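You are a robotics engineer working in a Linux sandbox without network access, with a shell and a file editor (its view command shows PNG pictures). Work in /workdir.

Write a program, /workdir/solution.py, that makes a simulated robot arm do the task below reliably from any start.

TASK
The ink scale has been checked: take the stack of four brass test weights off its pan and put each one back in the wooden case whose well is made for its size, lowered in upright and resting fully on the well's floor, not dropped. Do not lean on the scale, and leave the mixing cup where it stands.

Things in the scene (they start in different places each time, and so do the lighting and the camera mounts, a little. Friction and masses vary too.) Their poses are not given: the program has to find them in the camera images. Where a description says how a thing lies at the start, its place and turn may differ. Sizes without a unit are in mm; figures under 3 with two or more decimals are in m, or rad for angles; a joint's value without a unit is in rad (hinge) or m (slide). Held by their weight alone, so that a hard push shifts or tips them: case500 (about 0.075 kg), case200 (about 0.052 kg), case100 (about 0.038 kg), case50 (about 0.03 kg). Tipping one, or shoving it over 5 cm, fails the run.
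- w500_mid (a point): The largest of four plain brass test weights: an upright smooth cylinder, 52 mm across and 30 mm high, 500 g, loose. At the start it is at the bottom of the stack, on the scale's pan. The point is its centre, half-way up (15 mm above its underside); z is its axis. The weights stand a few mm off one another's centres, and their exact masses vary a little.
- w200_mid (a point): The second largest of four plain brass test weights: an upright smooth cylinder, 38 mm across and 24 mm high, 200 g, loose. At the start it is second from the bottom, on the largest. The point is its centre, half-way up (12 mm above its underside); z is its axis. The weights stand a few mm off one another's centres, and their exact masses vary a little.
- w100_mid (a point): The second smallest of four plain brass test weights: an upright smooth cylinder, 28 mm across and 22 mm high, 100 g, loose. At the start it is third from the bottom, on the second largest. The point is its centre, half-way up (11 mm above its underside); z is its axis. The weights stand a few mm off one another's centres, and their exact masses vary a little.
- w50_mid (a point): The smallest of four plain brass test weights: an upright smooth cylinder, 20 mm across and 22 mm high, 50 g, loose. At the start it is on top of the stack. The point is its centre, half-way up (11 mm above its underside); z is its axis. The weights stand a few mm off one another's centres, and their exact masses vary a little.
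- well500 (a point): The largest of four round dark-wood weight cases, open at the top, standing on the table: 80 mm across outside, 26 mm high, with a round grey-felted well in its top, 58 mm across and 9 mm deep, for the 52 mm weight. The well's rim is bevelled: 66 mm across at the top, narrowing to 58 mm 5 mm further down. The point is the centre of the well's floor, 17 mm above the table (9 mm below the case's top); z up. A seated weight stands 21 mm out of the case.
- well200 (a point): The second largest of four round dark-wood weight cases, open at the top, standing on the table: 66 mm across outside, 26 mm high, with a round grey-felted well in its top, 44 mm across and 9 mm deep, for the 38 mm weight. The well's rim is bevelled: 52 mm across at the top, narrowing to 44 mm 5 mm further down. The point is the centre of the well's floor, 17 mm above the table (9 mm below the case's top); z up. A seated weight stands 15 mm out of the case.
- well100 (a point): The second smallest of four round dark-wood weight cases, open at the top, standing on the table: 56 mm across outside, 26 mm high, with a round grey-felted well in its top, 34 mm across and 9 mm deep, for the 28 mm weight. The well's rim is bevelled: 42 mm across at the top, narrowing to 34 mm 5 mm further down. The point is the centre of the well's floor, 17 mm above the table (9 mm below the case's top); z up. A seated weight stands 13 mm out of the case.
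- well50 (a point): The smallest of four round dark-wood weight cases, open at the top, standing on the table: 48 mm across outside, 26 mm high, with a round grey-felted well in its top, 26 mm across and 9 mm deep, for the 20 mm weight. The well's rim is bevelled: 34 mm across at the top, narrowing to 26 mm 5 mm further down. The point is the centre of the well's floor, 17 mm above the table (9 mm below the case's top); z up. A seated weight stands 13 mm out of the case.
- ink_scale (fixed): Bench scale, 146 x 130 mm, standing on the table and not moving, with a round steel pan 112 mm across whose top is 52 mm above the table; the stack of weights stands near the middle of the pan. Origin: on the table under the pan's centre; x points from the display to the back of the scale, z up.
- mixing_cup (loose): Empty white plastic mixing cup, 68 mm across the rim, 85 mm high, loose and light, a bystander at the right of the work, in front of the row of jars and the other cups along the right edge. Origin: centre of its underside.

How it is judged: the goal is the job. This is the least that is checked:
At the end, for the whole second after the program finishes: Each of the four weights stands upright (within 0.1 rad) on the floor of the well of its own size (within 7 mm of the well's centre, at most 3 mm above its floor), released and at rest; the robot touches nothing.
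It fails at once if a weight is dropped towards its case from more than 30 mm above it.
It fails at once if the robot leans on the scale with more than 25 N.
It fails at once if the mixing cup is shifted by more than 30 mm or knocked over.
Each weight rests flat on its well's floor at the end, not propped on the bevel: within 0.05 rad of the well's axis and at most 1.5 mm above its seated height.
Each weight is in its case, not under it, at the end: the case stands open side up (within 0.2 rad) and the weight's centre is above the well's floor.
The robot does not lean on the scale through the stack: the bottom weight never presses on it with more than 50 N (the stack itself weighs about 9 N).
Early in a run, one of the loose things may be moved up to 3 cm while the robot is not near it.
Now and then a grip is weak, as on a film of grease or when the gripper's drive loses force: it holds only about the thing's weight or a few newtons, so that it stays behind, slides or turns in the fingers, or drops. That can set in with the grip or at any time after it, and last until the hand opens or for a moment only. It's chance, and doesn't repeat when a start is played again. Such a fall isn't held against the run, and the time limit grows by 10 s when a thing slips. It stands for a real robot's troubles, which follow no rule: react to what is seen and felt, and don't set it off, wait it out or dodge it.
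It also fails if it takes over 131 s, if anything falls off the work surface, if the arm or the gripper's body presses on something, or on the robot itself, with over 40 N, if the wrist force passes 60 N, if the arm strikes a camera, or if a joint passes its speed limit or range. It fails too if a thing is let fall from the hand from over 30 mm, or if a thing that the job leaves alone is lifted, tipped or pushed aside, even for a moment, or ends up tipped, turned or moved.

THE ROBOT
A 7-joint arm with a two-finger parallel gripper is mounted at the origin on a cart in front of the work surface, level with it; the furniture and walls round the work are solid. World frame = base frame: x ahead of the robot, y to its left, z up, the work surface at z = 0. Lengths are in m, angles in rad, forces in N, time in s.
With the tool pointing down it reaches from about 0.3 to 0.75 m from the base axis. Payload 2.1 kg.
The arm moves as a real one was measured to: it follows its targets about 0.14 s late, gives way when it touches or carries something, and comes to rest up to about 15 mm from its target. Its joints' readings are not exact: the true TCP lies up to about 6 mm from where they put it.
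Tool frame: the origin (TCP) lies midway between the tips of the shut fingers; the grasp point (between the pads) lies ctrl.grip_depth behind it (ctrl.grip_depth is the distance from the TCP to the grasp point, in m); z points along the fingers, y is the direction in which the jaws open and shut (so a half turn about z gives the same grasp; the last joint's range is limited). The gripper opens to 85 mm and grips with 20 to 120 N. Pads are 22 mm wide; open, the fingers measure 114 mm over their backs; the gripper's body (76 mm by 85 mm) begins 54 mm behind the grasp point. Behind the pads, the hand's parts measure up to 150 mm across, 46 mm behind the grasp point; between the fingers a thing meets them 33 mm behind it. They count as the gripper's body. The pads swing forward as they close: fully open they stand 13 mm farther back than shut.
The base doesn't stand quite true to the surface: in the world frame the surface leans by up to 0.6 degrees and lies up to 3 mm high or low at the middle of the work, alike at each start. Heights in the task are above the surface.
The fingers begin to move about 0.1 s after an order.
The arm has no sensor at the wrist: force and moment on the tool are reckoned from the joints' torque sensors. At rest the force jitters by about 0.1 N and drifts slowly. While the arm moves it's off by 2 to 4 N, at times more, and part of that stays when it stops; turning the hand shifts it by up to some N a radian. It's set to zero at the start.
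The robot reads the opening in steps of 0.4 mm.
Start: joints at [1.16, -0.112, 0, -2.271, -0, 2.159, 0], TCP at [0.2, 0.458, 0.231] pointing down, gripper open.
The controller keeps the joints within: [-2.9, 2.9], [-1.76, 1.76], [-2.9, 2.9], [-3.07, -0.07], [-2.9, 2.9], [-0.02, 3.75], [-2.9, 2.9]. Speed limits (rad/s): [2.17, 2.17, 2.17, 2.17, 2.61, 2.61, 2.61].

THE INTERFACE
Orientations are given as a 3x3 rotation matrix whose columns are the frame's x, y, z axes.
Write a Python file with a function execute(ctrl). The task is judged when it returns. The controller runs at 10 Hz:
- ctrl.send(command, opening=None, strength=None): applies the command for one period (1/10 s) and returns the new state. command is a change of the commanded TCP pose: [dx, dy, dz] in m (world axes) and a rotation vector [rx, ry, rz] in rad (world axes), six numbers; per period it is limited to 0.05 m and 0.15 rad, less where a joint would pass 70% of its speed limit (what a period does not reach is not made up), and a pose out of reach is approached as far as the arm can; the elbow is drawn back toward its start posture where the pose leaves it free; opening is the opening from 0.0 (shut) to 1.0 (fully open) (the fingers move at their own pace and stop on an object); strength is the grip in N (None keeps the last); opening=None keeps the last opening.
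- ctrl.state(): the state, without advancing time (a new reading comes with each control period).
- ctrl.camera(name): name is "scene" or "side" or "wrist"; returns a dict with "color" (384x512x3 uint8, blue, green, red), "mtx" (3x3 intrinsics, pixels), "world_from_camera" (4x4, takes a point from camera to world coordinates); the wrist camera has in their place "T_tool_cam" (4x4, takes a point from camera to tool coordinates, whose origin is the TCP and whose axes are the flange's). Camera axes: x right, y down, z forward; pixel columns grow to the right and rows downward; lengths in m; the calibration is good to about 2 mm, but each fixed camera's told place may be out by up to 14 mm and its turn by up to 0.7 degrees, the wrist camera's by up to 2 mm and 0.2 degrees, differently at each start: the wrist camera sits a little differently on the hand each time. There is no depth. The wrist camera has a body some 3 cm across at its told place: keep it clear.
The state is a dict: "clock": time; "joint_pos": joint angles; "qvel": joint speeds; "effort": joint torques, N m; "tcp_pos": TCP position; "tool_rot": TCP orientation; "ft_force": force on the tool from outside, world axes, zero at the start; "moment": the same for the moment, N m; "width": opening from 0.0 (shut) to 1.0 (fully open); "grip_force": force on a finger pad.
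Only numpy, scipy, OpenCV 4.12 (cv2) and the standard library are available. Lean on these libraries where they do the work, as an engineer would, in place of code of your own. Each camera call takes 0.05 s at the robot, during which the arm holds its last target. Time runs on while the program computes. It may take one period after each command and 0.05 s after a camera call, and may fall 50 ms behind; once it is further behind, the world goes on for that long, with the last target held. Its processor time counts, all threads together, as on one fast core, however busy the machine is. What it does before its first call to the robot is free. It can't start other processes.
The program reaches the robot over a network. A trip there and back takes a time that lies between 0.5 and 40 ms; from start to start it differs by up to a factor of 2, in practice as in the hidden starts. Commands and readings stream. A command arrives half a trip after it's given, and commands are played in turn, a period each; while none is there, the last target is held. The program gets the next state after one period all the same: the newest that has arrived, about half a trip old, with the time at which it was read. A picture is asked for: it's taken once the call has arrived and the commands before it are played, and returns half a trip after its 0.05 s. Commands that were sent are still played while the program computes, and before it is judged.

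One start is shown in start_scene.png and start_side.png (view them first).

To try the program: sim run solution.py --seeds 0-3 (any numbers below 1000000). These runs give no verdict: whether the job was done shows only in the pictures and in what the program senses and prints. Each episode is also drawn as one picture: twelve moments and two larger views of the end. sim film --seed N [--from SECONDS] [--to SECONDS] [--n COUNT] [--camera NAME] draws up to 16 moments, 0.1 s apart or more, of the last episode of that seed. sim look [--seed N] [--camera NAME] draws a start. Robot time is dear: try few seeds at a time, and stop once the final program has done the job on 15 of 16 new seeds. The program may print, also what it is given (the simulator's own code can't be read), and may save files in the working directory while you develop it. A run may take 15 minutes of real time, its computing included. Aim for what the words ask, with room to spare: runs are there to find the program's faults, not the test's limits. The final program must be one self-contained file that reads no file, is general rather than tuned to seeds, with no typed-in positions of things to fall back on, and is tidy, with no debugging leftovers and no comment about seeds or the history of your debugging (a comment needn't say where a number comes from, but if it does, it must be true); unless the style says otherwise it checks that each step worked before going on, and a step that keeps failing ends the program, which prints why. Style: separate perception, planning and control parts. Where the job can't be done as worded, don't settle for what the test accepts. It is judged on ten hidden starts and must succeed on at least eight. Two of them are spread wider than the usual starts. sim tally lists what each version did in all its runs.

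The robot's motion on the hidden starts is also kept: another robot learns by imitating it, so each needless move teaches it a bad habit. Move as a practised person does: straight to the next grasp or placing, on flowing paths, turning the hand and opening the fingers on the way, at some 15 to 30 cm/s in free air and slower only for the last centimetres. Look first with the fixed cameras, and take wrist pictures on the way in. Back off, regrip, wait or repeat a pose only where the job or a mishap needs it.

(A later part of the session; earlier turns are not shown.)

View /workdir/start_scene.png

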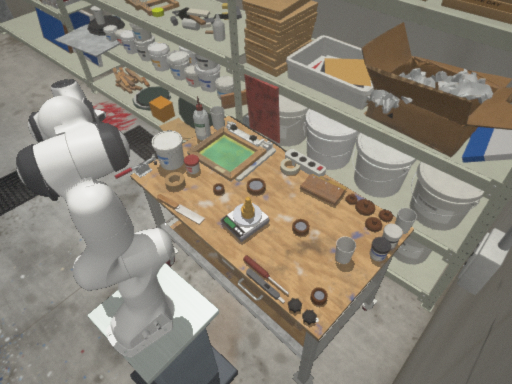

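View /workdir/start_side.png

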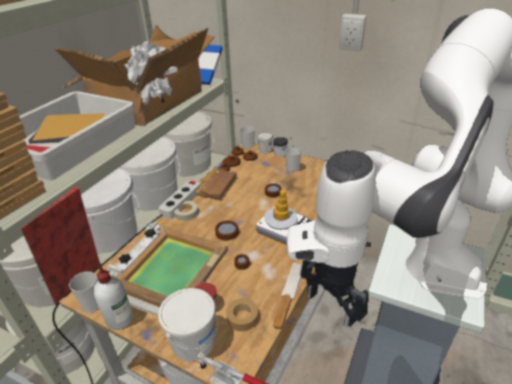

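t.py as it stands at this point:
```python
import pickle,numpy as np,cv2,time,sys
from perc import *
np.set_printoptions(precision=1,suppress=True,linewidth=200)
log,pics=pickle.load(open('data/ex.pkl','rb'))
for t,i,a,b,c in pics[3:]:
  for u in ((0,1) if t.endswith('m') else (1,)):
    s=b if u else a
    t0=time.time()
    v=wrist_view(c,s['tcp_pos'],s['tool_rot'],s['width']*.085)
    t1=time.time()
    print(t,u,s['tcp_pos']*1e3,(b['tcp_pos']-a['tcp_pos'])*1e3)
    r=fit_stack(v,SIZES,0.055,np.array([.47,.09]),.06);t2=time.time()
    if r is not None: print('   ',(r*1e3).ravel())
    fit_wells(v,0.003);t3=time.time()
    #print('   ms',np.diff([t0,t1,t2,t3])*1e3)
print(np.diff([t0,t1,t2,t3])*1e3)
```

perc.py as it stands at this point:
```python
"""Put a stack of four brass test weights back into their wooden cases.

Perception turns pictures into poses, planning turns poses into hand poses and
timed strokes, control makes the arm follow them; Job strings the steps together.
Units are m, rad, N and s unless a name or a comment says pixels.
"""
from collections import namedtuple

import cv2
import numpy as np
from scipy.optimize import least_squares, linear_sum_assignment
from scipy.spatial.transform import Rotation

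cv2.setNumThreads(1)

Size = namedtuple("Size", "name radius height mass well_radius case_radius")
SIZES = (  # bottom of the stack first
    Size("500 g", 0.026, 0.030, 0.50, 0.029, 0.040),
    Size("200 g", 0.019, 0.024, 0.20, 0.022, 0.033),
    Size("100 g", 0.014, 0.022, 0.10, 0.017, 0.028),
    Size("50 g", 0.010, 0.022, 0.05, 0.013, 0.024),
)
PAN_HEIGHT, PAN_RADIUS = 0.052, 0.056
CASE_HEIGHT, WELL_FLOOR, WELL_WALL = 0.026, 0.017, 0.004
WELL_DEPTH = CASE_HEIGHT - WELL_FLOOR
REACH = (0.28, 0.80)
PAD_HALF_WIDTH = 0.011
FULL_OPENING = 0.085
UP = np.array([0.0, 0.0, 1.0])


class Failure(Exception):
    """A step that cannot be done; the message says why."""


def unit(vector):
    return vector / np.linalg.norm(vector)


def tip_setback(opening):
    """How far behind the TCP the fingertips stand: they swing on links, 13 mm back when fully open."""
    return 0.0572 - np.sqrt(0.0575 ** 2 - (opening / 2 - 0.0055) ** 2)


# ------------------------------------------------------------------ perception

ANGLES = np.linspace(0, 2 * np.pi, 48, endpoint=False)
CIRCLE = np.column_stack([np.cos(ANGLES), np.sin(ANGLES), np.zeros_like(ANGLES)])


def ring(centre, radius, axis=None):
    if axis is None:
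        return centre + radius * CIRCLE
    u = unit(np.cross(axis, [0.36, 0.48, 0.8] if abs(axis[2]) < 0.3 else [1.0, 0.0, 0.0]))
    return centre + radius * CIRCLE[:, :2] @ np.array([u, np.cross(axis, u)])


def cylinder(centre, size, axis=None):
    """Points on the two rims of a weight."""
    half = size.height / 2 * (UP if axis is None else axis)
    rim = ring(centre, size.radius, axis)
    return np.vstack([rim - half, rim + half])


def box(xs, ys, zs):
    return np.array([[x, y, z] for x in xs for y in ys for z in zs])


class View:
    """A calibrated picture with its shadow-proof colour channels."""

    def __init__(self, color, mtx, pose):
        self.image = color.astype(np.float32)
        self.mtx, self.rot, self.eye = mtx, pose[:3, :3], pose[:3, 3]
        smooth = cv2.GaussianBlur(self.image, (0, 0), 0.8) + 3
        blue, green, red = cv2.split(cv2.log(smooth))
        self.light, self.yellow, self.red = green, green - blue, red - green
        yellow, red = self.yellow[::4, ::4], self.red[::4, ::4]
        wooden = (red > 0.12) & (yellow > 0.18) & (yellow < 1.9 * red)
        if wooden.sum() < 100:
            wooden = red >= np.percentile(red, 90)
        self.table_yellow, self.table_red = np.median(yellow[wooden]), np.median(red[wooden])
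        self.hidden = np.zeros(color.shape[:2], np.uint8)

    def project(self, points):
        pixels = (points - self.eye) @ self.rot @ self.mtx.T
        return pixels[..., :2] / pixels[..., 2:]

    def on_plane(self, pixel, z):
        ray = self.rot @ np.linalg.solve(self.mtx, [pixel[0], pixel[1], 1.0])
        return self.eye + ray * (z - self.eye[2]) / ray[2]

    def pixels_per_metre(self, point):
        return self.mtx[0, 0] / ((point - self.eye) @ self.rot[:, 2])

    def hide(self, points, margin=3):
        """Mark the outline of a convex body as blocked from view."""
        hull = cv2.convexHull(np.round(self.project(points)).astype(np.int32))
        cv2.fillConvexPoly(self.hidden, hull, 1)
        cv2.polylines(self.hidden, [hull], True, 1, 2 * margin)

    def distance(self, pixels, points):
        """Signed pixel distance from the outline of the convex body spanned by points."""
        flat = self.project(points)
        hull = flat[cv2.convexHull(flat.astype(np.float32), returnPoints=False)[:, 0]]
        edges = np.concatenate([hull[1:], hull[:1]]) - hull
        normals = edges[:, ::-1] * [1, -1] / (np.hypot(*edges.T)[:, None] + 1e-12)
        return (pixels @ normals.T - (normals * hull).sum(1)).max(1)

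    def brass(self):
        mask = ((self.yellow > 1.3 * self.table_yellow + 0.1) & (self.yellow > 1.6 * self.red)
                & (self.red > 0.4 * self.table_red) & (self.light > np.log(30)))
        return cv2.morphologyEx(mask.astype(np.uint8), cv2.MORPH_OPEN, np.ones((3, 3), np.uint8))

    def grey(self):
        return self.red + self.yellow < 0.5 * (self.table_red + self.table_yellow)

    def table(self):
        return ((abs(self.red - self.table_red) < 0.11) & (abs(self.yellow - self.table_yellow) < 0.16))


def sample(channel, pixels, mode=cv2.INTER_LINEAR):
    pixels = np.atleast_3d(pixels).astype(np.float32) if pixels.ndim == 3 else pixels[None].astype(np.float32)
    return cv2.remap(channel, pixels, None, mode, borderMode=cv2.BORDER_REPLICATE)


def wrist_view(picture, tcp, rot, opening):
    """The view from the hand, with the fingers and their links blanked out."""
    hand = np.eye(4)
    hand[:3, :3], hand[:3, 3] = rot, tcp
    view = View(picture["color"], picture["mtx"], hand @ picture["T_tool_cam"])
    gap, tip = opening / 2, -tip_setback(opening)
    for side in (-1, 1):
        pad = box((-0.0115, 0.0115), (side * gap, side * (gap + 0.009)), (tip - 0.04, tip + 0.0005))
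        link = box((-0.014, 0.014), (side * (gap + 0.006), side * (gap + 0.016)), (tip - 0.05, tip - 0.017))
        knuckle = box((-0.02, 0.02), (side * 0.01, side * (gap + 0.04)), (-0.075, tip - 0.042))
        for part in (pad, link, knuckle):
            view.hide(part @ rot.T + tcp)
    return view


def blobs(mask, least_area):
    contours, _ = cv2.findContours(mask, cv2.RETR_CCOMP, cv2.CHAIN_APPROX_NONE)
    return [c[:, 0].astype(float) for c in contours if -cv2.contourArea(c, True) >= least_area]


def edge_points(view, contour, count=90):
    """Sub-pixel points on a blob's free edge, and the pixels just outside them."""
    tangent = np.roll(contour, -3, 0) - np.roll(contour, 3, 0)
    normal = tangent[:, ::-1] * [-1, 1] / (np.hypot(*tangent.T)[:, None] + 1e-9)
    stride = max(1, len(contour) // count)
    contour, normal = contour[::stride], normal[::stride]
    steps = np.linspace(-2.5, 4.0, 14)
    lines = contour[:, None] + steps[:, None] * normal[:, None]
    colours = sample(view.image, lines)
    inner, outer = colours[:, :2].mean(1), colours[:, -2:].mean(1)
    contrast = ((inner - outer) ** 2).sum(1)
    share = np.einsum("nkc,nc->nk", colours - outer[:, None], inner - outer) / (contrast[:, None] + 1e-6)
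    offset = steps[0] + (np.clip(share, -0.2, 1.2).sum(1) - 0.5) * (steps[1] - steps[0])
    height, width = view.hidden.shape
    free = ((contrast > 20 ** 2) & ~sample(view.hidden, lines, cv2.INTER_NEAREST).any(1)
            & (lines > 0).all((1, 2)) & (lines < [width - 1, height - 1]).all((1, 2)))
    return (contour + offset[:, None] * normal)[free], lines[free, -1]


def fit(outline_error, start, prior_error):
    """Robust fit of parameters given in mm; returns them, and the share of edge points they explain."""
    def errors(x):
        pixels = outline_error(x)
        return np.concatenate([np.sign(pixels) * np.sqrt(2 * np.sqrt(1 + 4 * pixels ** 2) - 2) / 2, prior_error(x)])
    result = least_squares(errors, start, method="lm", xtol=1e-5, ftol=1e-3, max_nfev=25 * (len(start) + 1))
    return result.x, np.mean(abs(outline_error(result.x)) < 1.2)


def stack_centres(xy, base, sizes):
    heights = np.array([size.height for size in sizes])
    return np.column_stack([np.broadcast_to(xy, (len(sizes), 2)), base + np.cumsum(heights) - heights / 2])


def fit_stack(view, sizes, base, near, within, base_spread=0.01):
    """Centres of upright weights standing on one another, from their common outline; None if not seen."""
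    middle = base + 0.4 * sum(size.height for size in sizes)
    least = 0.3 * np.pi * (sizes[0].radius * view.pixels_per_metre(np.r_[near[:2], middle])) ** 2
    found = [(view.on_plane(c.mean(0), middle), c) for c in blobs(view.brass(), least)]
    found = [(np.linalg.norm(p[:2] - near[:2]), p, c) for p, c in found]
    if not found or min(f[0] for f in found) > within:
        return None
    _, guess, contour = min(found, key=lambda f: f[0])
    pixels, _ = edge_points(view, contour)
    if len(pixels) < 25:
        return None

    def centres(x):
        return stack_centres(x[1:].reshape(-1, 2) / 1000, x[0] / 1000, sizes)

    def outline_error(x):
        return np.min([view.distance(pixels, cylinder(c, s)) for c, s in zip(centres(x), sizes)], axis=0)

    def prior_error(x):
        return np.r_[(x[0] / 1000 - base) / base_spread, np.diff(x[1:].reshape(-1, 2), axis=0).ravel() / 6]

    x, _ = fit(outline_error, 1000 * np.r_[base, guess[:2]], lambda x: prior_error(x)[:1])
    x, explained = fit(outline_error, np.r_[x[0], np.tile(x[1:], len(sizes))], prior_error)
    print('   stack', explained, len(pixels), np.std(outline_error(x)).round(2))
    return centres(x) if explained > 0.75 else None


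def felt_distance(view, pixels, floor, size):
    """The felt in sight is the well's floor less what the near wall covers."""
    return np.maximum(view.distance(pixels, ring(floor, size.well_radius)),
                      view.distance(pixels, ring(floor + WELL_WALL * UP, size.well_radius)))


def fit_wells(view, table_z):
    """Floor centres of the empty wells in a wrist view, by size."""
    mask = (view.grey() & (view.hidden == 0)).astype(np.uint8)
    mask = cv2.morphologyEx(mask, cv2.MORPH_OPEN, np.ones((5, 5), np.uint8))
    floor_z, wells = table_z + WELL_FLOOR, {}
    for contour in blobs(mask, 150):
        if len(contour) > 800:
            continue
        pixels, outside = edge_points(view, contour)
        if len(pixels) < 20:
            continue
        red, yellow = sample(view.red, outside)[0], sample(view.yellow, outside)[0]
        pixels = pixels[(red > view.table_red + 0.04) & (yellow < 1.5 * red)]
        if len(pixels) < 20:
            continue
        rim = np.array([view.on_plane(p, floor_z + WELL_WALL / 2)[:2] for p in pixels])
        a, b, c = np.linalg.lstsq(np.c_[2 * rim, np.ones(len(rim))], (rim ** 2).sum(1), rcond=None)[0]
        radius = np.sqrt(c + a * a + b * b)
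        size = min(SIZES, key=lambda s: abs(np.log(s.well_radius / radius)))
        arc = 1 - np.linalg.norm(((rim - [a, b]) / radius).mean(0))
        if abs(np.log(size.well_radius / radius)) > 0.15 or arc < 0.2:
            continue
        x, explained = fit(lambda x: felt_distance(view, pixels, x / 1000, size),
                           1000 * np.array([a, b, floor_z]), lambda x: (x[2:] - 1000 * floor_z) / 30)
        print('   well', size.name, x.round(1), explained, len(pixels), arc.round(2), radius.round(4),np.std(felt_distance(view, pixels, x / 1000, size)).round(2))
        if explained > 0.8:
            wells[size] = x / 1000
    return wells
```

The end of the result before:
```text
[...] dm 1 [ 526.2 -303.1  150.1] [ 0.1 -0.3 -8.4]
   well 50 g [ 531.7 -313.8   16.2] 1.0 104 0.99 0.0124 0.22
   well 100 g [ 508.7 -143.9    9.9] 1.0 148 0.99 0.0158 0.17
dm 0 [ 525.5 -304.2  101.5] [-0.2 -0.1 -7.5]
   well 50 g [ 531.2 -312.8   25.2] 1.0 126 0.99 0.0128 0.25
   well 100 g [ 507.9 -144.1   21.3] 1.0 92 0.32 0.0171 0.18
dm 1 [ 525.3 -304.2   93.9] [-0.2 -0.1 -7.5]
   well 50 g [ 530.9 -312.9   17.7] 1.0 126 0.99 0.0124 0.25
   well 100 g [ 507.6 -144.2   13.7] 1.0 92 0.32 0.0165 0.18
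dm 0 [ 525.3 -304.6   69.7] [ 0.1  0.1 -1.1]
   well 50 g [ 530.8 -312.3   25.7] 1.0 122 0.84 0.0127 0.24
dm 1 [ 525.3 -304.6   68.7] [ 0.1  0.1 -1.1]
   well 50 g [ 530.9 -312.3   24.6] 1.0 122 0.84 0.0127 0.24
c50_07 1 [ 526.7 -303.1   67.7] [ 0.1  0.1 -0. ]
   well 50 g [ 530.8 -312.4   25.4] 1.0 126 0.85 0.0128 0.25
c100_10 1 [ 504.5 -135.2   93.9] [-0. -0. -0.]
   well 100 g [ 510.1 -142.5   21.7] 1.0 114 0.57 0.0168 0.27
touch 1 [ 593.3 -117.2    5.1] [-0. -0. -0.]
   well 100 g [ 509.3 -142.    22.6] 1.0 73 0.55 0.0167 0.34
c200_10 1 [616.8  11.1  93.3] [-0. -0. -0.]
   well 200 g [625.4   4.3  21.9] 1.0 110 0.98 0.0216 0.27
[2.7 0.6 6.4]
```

```bash
cd /workdir; cat > t.py <<'E'
import pickle,numpy as np,cv2,time,sys
from perc import *
log,pics=pickle.load(open('data/ex.pkl','rb'))
o=[]
for k in (4,6,10,12):
    t,i,s,b,c=pics[k]
    v=wrist_view(c,s['tcp_pos'],s['tool_rot'],s['width']*.085)
    im=c['color'].copy(); im[v.hidden>0,0]+=60
    im=cv2.resize(im,None,fx=2,fy=2)
    for ct in blobs(v.brass(),100):
        for p in ct: im[int(p[1]*2),int(p[0]*2)]=(0,0,255)
        for p in edge_points(v,ct)[0]: cv2.circle(im,(int(p[0]*2+.5),int(p[1]*2+.5)),1,(0,255,0),-1)
    o.append(im);print(v.table_yellow,v.table_red)
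cv2.imwrite('v.png',np.vstack([np.hstack(o[:2]),np.hstack(o[2:])]))
E
python3 t.py
```

View /workdir/v.png

```text
0.44015288 0.31511736
0.43880463 0.31436777
0.4272666 0.31168413
0.429641 0.31314945
```

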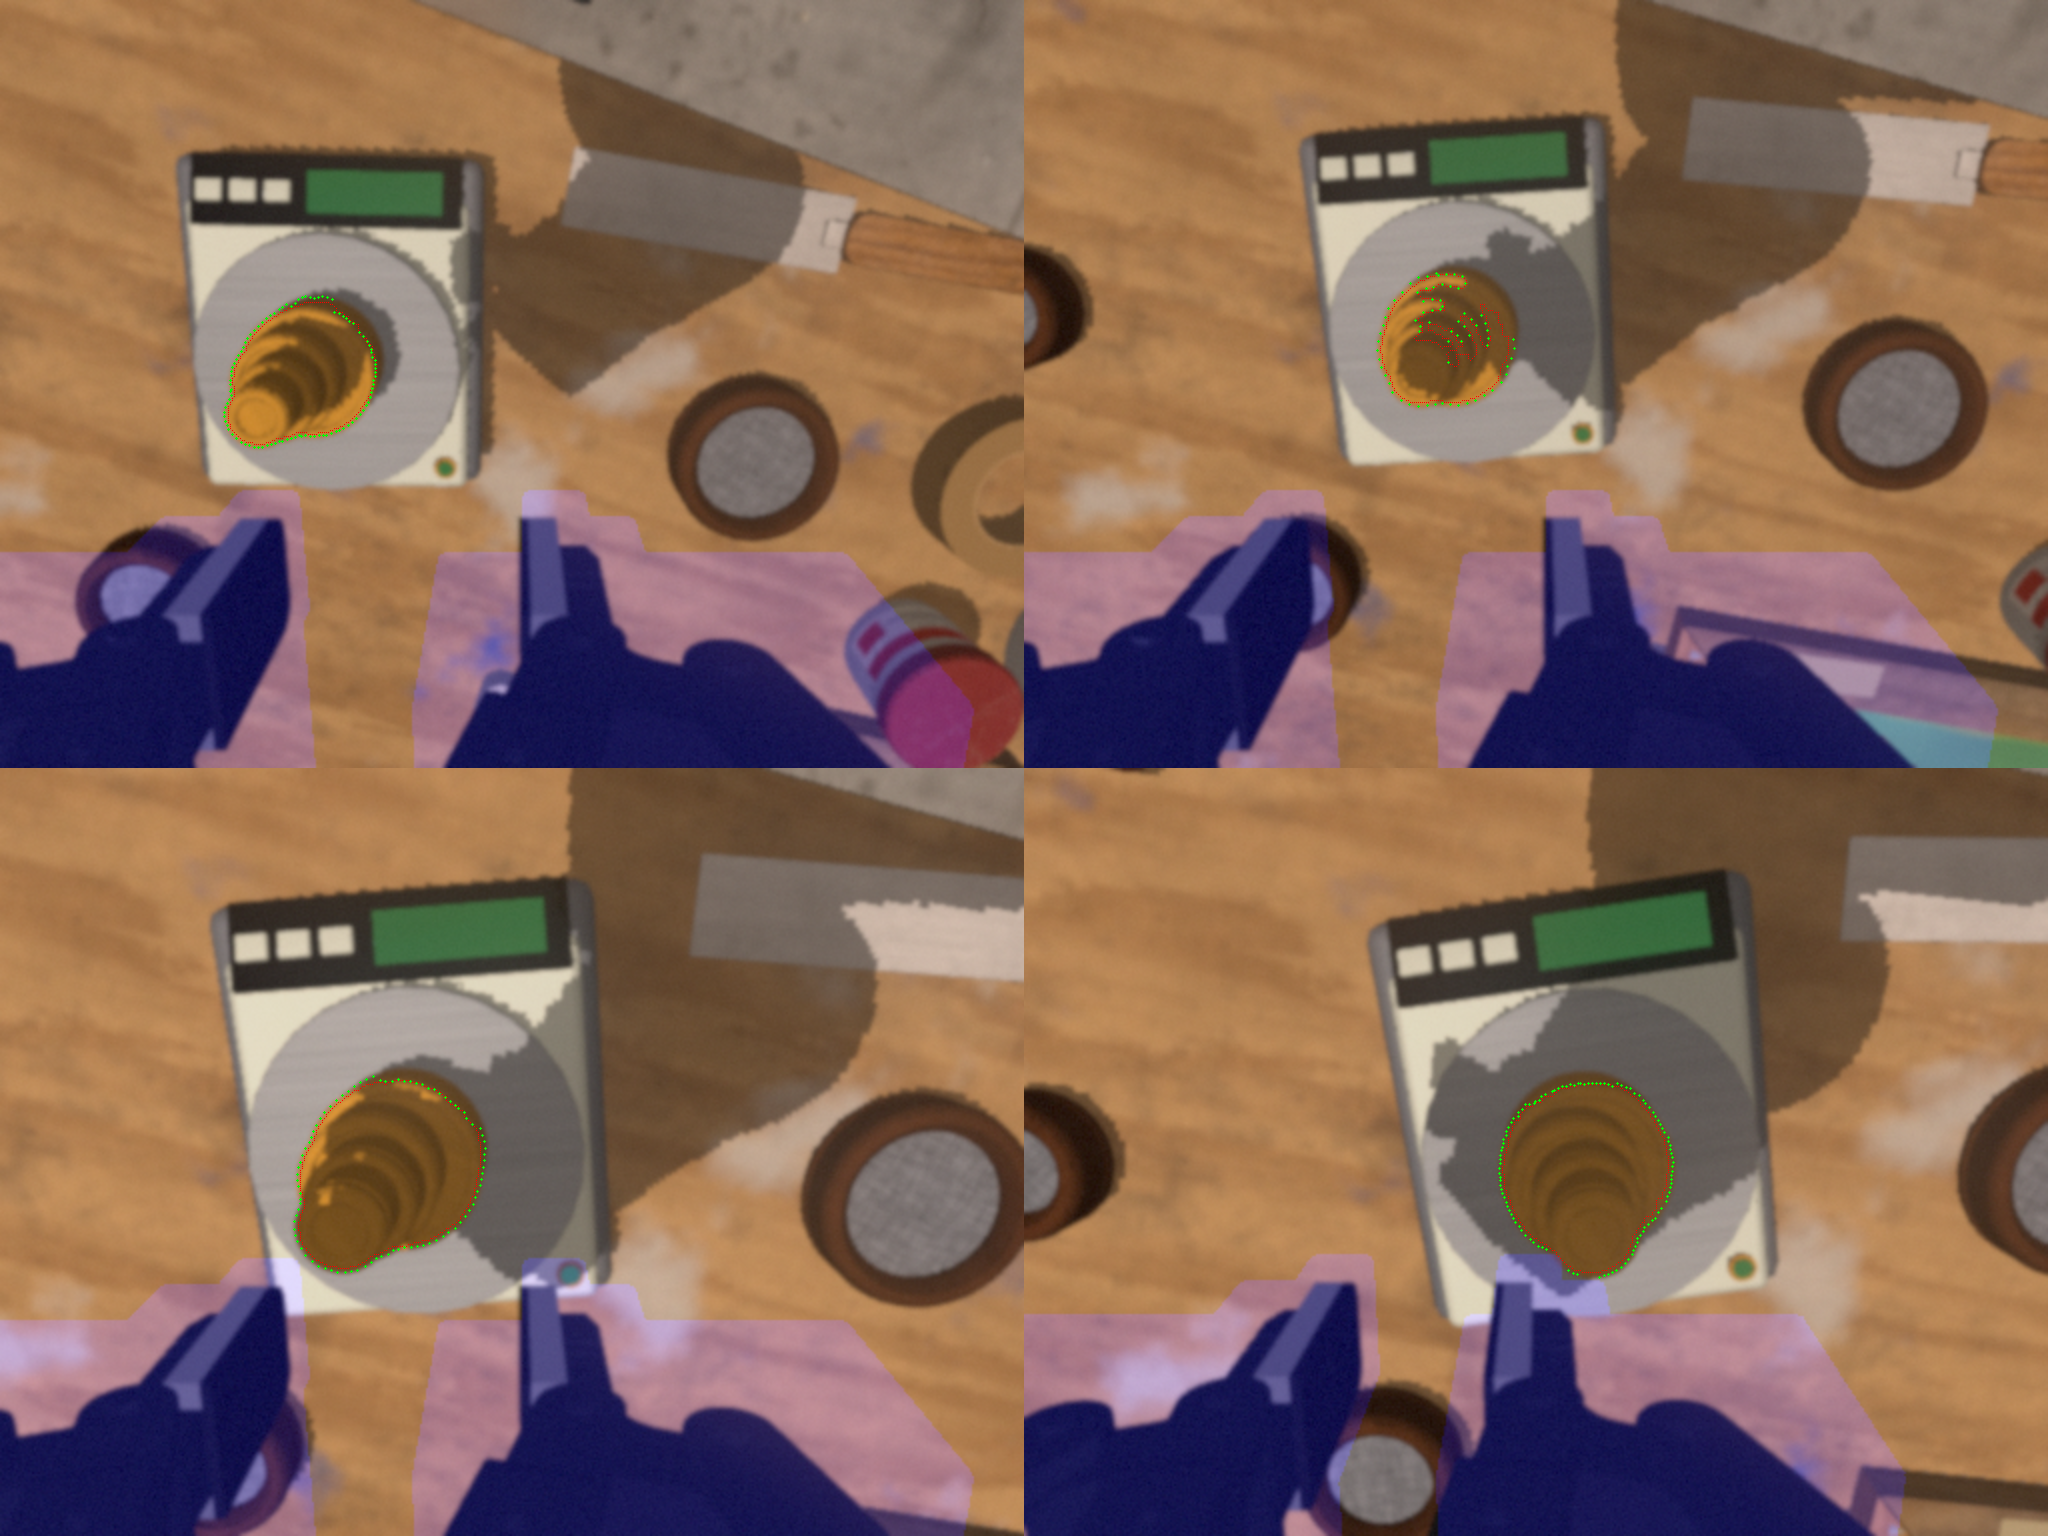

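```bash
cd /workdir; for s in $(seq 20 39); do sim look --seed $s --camera wrist >/dev/null; done; cat > t.py <<'E'
import pickle,numpy as np,cv2,time,sys
from perc import *
np.set_printoptions(precision=2,suppress=True,linewidth=200)
log,pics=pickle.load(open('data/ex.pkl','rb'))
t,i,s,b,c=pics[6]
v=wrist_view(c,s['tcp_pos'],s['tool_rot'],s['width']*.085)
for k in range(0,36,2): print(c['color'][170-k,215+k],v.yellow[170-k,215+k].round(2),v.red[170-k,215+k].round(2))
ims=[cv2.imread('pics/look_%d.png'%k) for k in [1,15,16,17,20,21]]
ims=[np.hstack([i[250:350,20:120],i[250:350,300:400]]) for i in ims]
ims=[(255*(i/255.)**.6).astype('u1') for i in ims]
cv2.imwrite('v.png',cv2.resize(np.vstack([np.hstack(ims[i:i+2]) for i in (0,2,4)]),None,fx=4,fy=4,interpolation=cv2.INTER_CUBIC))
E
python3 t.py; ls pics
```

View /workdir/v.png

```text
[ 32  71 105] 0.71 0.37
[26 64 94] 0.71 0.36
[32 63 88] 0.64 0.33
[ 33  72 104] 0.69 0.36
[ 35  77 111] 0.73 0.35
[35 66 96] 0.62 0.34
[33 65 91] 0.61 0.33
[ 39  79 112] 0.67 0.35
[ 37  79 113] 0.68 0.35
[ 40  78 114] 0.66 0.35
[ 39  83 114] 0.69 0.34
[39 71 99] 0.57 0.33
[43 67 92] 0.4 0.28
[82 88 95] 0.08 0.1
[87 90 98] 0.04 0.07
[85 90 96] 0.04 0.06
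[85 88 92] 0.04 0.06
[83 87 91] 0.04 0.05
film_3_1.png
look_1.png
look_10.png
look_11.png
look_12.png
look_13.png
look_14.png
look_15.png
look_16.png
look_17.png
look_18.png
look_19.png
look_2.png
look_20.png
look_21.png
look_22.png
look_23.png
look_24.png
look_25.png
look_26.png
look_27.png
look_28.png
look_29.png
look_3.png
look_30.png
look_31.png
look_32.png
look_33.png
look_34.png
look_35.png
look_36.png
look_37.png
look_38.png
look_39.png
look_4.png
look_5.png
look_6.png
look_7.png
look_8.png
look_9.png
```

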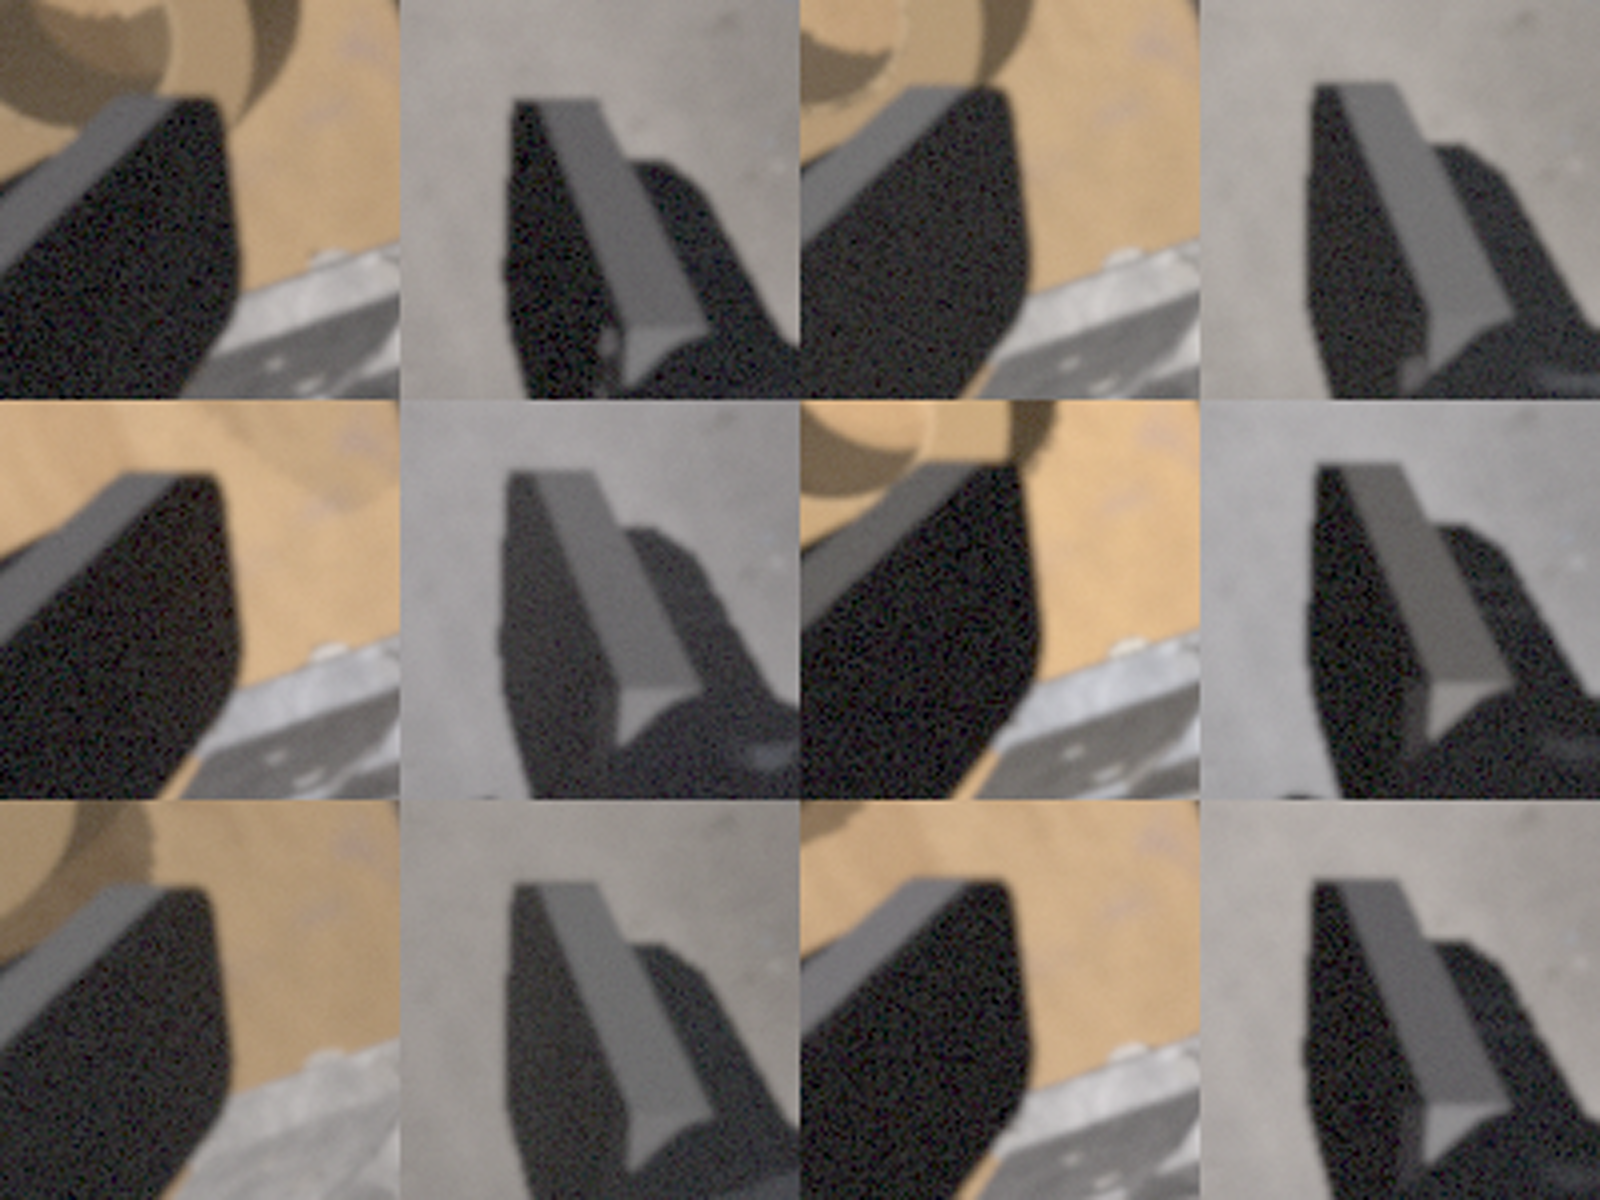

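```bash
cd /workdir; python3 - <<'E'
s=open('perc.py').read()
a=s.index("        mask = ((self.yellow > 1.3"); b=s.index("        return cv2.morphologyEx(mask.astype(np.uint8), cv2.MORPH_OPEN, np.ones((3, 3)")
s=s[:a]+'''        yellower, redder = self.yellow - self.table_yellow, self.red - self.table_red
        mask = ((yellower > 0.07) & (yellower - 1.4 * redder > 0.09)
                & (self.red > 0.5 * self.table_red) & (self.light > np.log(28)))
'''+s[b:]
s+='''

def mount_offset(picture, opening):
    """How far the wrist camera sits from its told place, from where it sees the open fingertips."""
    view = View(picture["color"], picture["mtx"], picture["T_tool_cam"])
    gap, tip = opening / 2, -tip_setback(opening)
    faces = np.array([[0.0, gap, tip], [0.0, -gap, tip]])
    corners = faces + [[-0.0084, 0.0012, 0.0], [-0.0084, -0.0012, 0.0]]
    steps = np.arange(-12, 12.1, 0.25)

    def darkening(pixel, direction):
        grey = sample(cv2.GaussianBlur(view.image[..., 1], (0, 0), 1.0), pixel + steps[:, None] * direction)[0]
        fall = grey[:-8] - grey[8:]
        peak = abs(steps[4:-4] - steps[4 + np.argmax(fall)]) < 2
        return pixel + direction * np.average(steps[4:-4][peak], weights=np.maximum(fall[peak], 1e-3))

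    told = view.project(faces)
    columns = np.array([darkening(p, np.array([np.sign(p[0] - told[:, 0].mean()), 0]))[0] for p in told])
    starts = view.project(corners) + np.outer(columns - told[:, 0], [1, 0])
    rows = np.array([darkening(p, np.array([0, 1]))[1] for p in starts])
    result = least_squares(lambda x: np.r_[view.project(faces - x / 1000)[:, 0] - columns,
                                           view.project(corners - x / 1000)[:, 1] - rows], np.zeros(3))
    print(result.x.round(2), result.fun.round(2))
    return result.x / 1000
'''
open('perc.py','w').write(s)
E
cat > t.py <<'E'
import pickle,numpy as np,cv2,time,sys
from perc import *
np.set_printoptions(precision=1,suppress=True,linewidth=200)
d=pickle.load(open('data/s000.pkl','rb'))
o=np.array([mount_offset(dict(d['wrist'],color=cv2.imread('pics/look_%d.png'%k)),.085) for k in [1]+list(range(15,40))])
print(o.mean(0)*1e3,o.std(0)*1e3)
off=mount_offset(d['wrist'],.085)
log,pics=pickle.load(open('data/ex.pkl','rb'))
for t,i,s,b,c in pics[3:14]:
    v=wrist_view(c,s['tcp_pos'],s['tool_rot'],s['width']*.085);t1=time.time()
    r=fit_stack(v,SIZES,0.055,np.array([.47,.09]),.06);t2=time.time()
    if r is not None: print(t,(r*1e3).ravel(),t2-t1)
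# distortion check: bundle over well edge points
import perc
obs=[]
for t,i,s,b,c in pics[7:]:
    v=wrist_view(c,s['tcp_pos'],s['tool_rot'],s['width']*.085)
    rec={}
    fd=perc.felt_distance
    def spy(view,px,fl,size): rec[size]=px; return fd(view,px,fl,size)
    perc.felt_distance=spy; pr=perc.print=lambda *a:None
    w=fit_wells(v,0.003); perc.felt_distance=fd
    for k in w: obs.append((v,k,rec[k],w[k]))
for free in ([],[0],[1],[0,1],[0,1,2],[0,1,2,3]):
  def res(x):
    e=np.zeros(4);e[free]=x[12:];out=[]
    for v,k,px,w in obs:
        n=(px-v.mtx[:2,2])/v.mtx[0,0]; p=v.mtx[:2,2]+v.mtx[0,0]*n*(1+e[3]+e[0]*(n**2).sum(1,keepdims=True))
        j=SIZES.index(k)
        out.append(felt_distance(v,p,x[3*j:3*j+3]/1e3,k._replace(well_radius=k.well_radius+e[1]/1e3))+e[2])
    return np.concatenate(out)
  x0=np.concatenate([np.mean([o[3] for o in obs if o[1]==k],0) for k in SIZES])*1e3
  r=least_squares(res,np.r_[x0,np.zeros(len(free))],loss='soft_l1',f_scale=.5)
  print(free,r.x[:12],np.array2string(r.x[12:],precision=3),r.fun.std())
E
python3 t.py
```

```text
[-1.   0.1  1.4] [-0.   0.   0.1 -0.1]
[ 0.5 -0.1  2.1] [ 0.  -0.  -0.9  0.9]
[ 0.4 -0.3 -0.8] [ 0.  -0.  -0.4  0.4]
[ 1.6  0.3 -0.4] [-0.   0.   0.4 -0.4]
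[0.  0.3 2.4] [ 0.  -0.  -0.4  0.4]
[ 0.2 -0.8  1.3] [ 0.  -0.  -0.4  0.4]
[ 0.4 -0.2  1.8] [ 0.  -0.  -0.5  0.5]
[ 0.6 -0.2  1.1] [-0.  0.  0. -0.]
[-0.6 -0.   0.2] [ 0.  -0.  -0.4  0.4]
[-0.2 -0.1  2.5] [-0.  0.  0. -0.]
[ 1.5 -1.8  0.1] [ 0.  -0.  -0.4  0.4]
[-0.5 -1.6  1.3] [ 0.  -0.  -0.5  0.5]
[-1.1 -0.6  2. ] [-0.   0.   0.1 -0.1]
[0.1 1.  0. ] [-0.  0.  0. -0.]
[ 1.  -1.1 -0.2] [ 0.  -0.  -0.4  0.4]
[-0.7 -0.   2.5] [ 0.  -0.  -0.4  0.4]
[-0.8 -0.1  0.7] [ 0.  -0.  -0.4  0.4]
[1.2 1.2 0.8] [-0.  0.  0. -0.]
[ 0.5 -0.4  2.2] [-0.   0.   0.1 -0.1]
[ 1.7 -0.1  0.1] [-0.   0.   0.1 -0.1]
[-0.8 -0.9  1.5] [ 0.  -0.  -0.4  0.4]
[-1.1  0.1 -0.3] [ 0.  -0.  -0.9  0.9]
[ 0.3  0.6 -0.1] [ 0.  -0.  -0.4  0.4]
[-0.2 -0.7 -0.1] [-0.   0.   0.1 -0.1]
[-0.5  0.   1.8] [ 0.  -0.  -0.1  0.1]
[0.8 0.5 0.8] [ 0.  -0.  -0.4  0.4]
[ 0.1 -0.2  0.9] [0.8 0.7 1. ]
[-0.5 -1.6  1.4] [ 0.  -0.  -0.5  0.5]
   stack 1.0 79 0.36
am [472.7  68.7  65.5 470.8  66.2  92.5 470.8  66.2 115.5 470.8  66.2 137.5] 0.032651424407958984
   stack 0.9629629629629629 108 0.41
am [471.8  67.9  65.  470.8  64.4  92.  469.9  66.1 115.  467.8  66.5 137. ] 0.03547239303588867
   stack 0.8383838383838383 99 1.15
am [472.3  67.3  62.7 469.4  64.9  89.7 466.5  62.4 112.7 468.   65.9 134.7] 0.05592989921569824
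   stack 0.7777777777777778 99 1.18
stack26 [472.5  67.   63.7 471.6  65.8  90.7 470.6  64.5 113.7 467.2  66.5 135.7] 0.033913373947143555
   stack 0.8163265306122449 98 1.17
bm [471.7  67.3  65.  470.9  65.9  92.  470.2  64.6 115.  466.3  66.2 137. ] 0.028234481811523438
   stack 0.8807339449541285 109 1.13
bm [471.6  67.1  64.4 468.3  64.9  91.4 464.9  62.7 114.4 467.2  65.8 136.4] 0.05593585968017578
   stack 0.9696969696969697 132 0.41
bm [470.5  67.3  66.5 469.1  63.8  93.5 468.5  65.5 116.5 466.5  65.9 138.5] 0.034372568130493164
   stack 0.9565217391304348 92 0.85
stack18 [470.4  67.3  66.9 468.9  63.8  93.9 468.2  65.6 116.9 466.2  65.9 138.9] 0.03915882110595703
   stack 0.9069767441860465 86 1.19
cm [470.5  67.3  66.4 468.9  63.7  93.4 468.5  65.4 116.4 466.4  65.8 138.4] 0.06918787956237793
   stack 1.0 116 0.25
cm [469.7  67.4  67.2 468.9  63.9  94.2 468.3  66.5 117.2 465.6  65.9 139.2] 0.03596043586730957
   stack 0.8125 80 2.88
cm [468.8  72.   63.3 467.8  68.9  90.3 466.8  70.5 113.3 466.1  70.9 135.3] 0.024875640869140625
[] [ 463.   257.9   18.8  625.9    4.    20.2  509.4 -143.3   18.1  532.5 -313.8   21.3] [] 1.3341369488219672
[0] [ 462.8  257.6   19.8  625.7    4.1   20.8  509.3 -143.2   18.6  532.5 -313.7   21.5] [0.007] 1.3283445435994972
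[1] [ 463.4  258.8   17.   626.1    4.1   19.9  509.4 -143.3   18.2  532.9 -314.1   19.7] [0.184] 1.338697073100619
[0, 1] [ 463.   258.4   18.7  625.8    4.2   20.9  509.2 -143.2   19.   532.9 -314.1   19.9] [0.012 0.201] 1.3354358180388826
[0, 1, 2] [ 462.9  258.2   19.1  625.8    4.2   20.9  509.1 -143.2   19.1  532.9 -314.1   19.8] [0.013 0.31  0.174] 1.340679743452033
[0, 1, 2, 3] [ 462.3  258.7   20.9  624.9    4.2   23.8  508.6 -142.9   21.4  532.1 -313.8   22.7] [0.    0.325 0.196 0.013] 1.278069056641626
```

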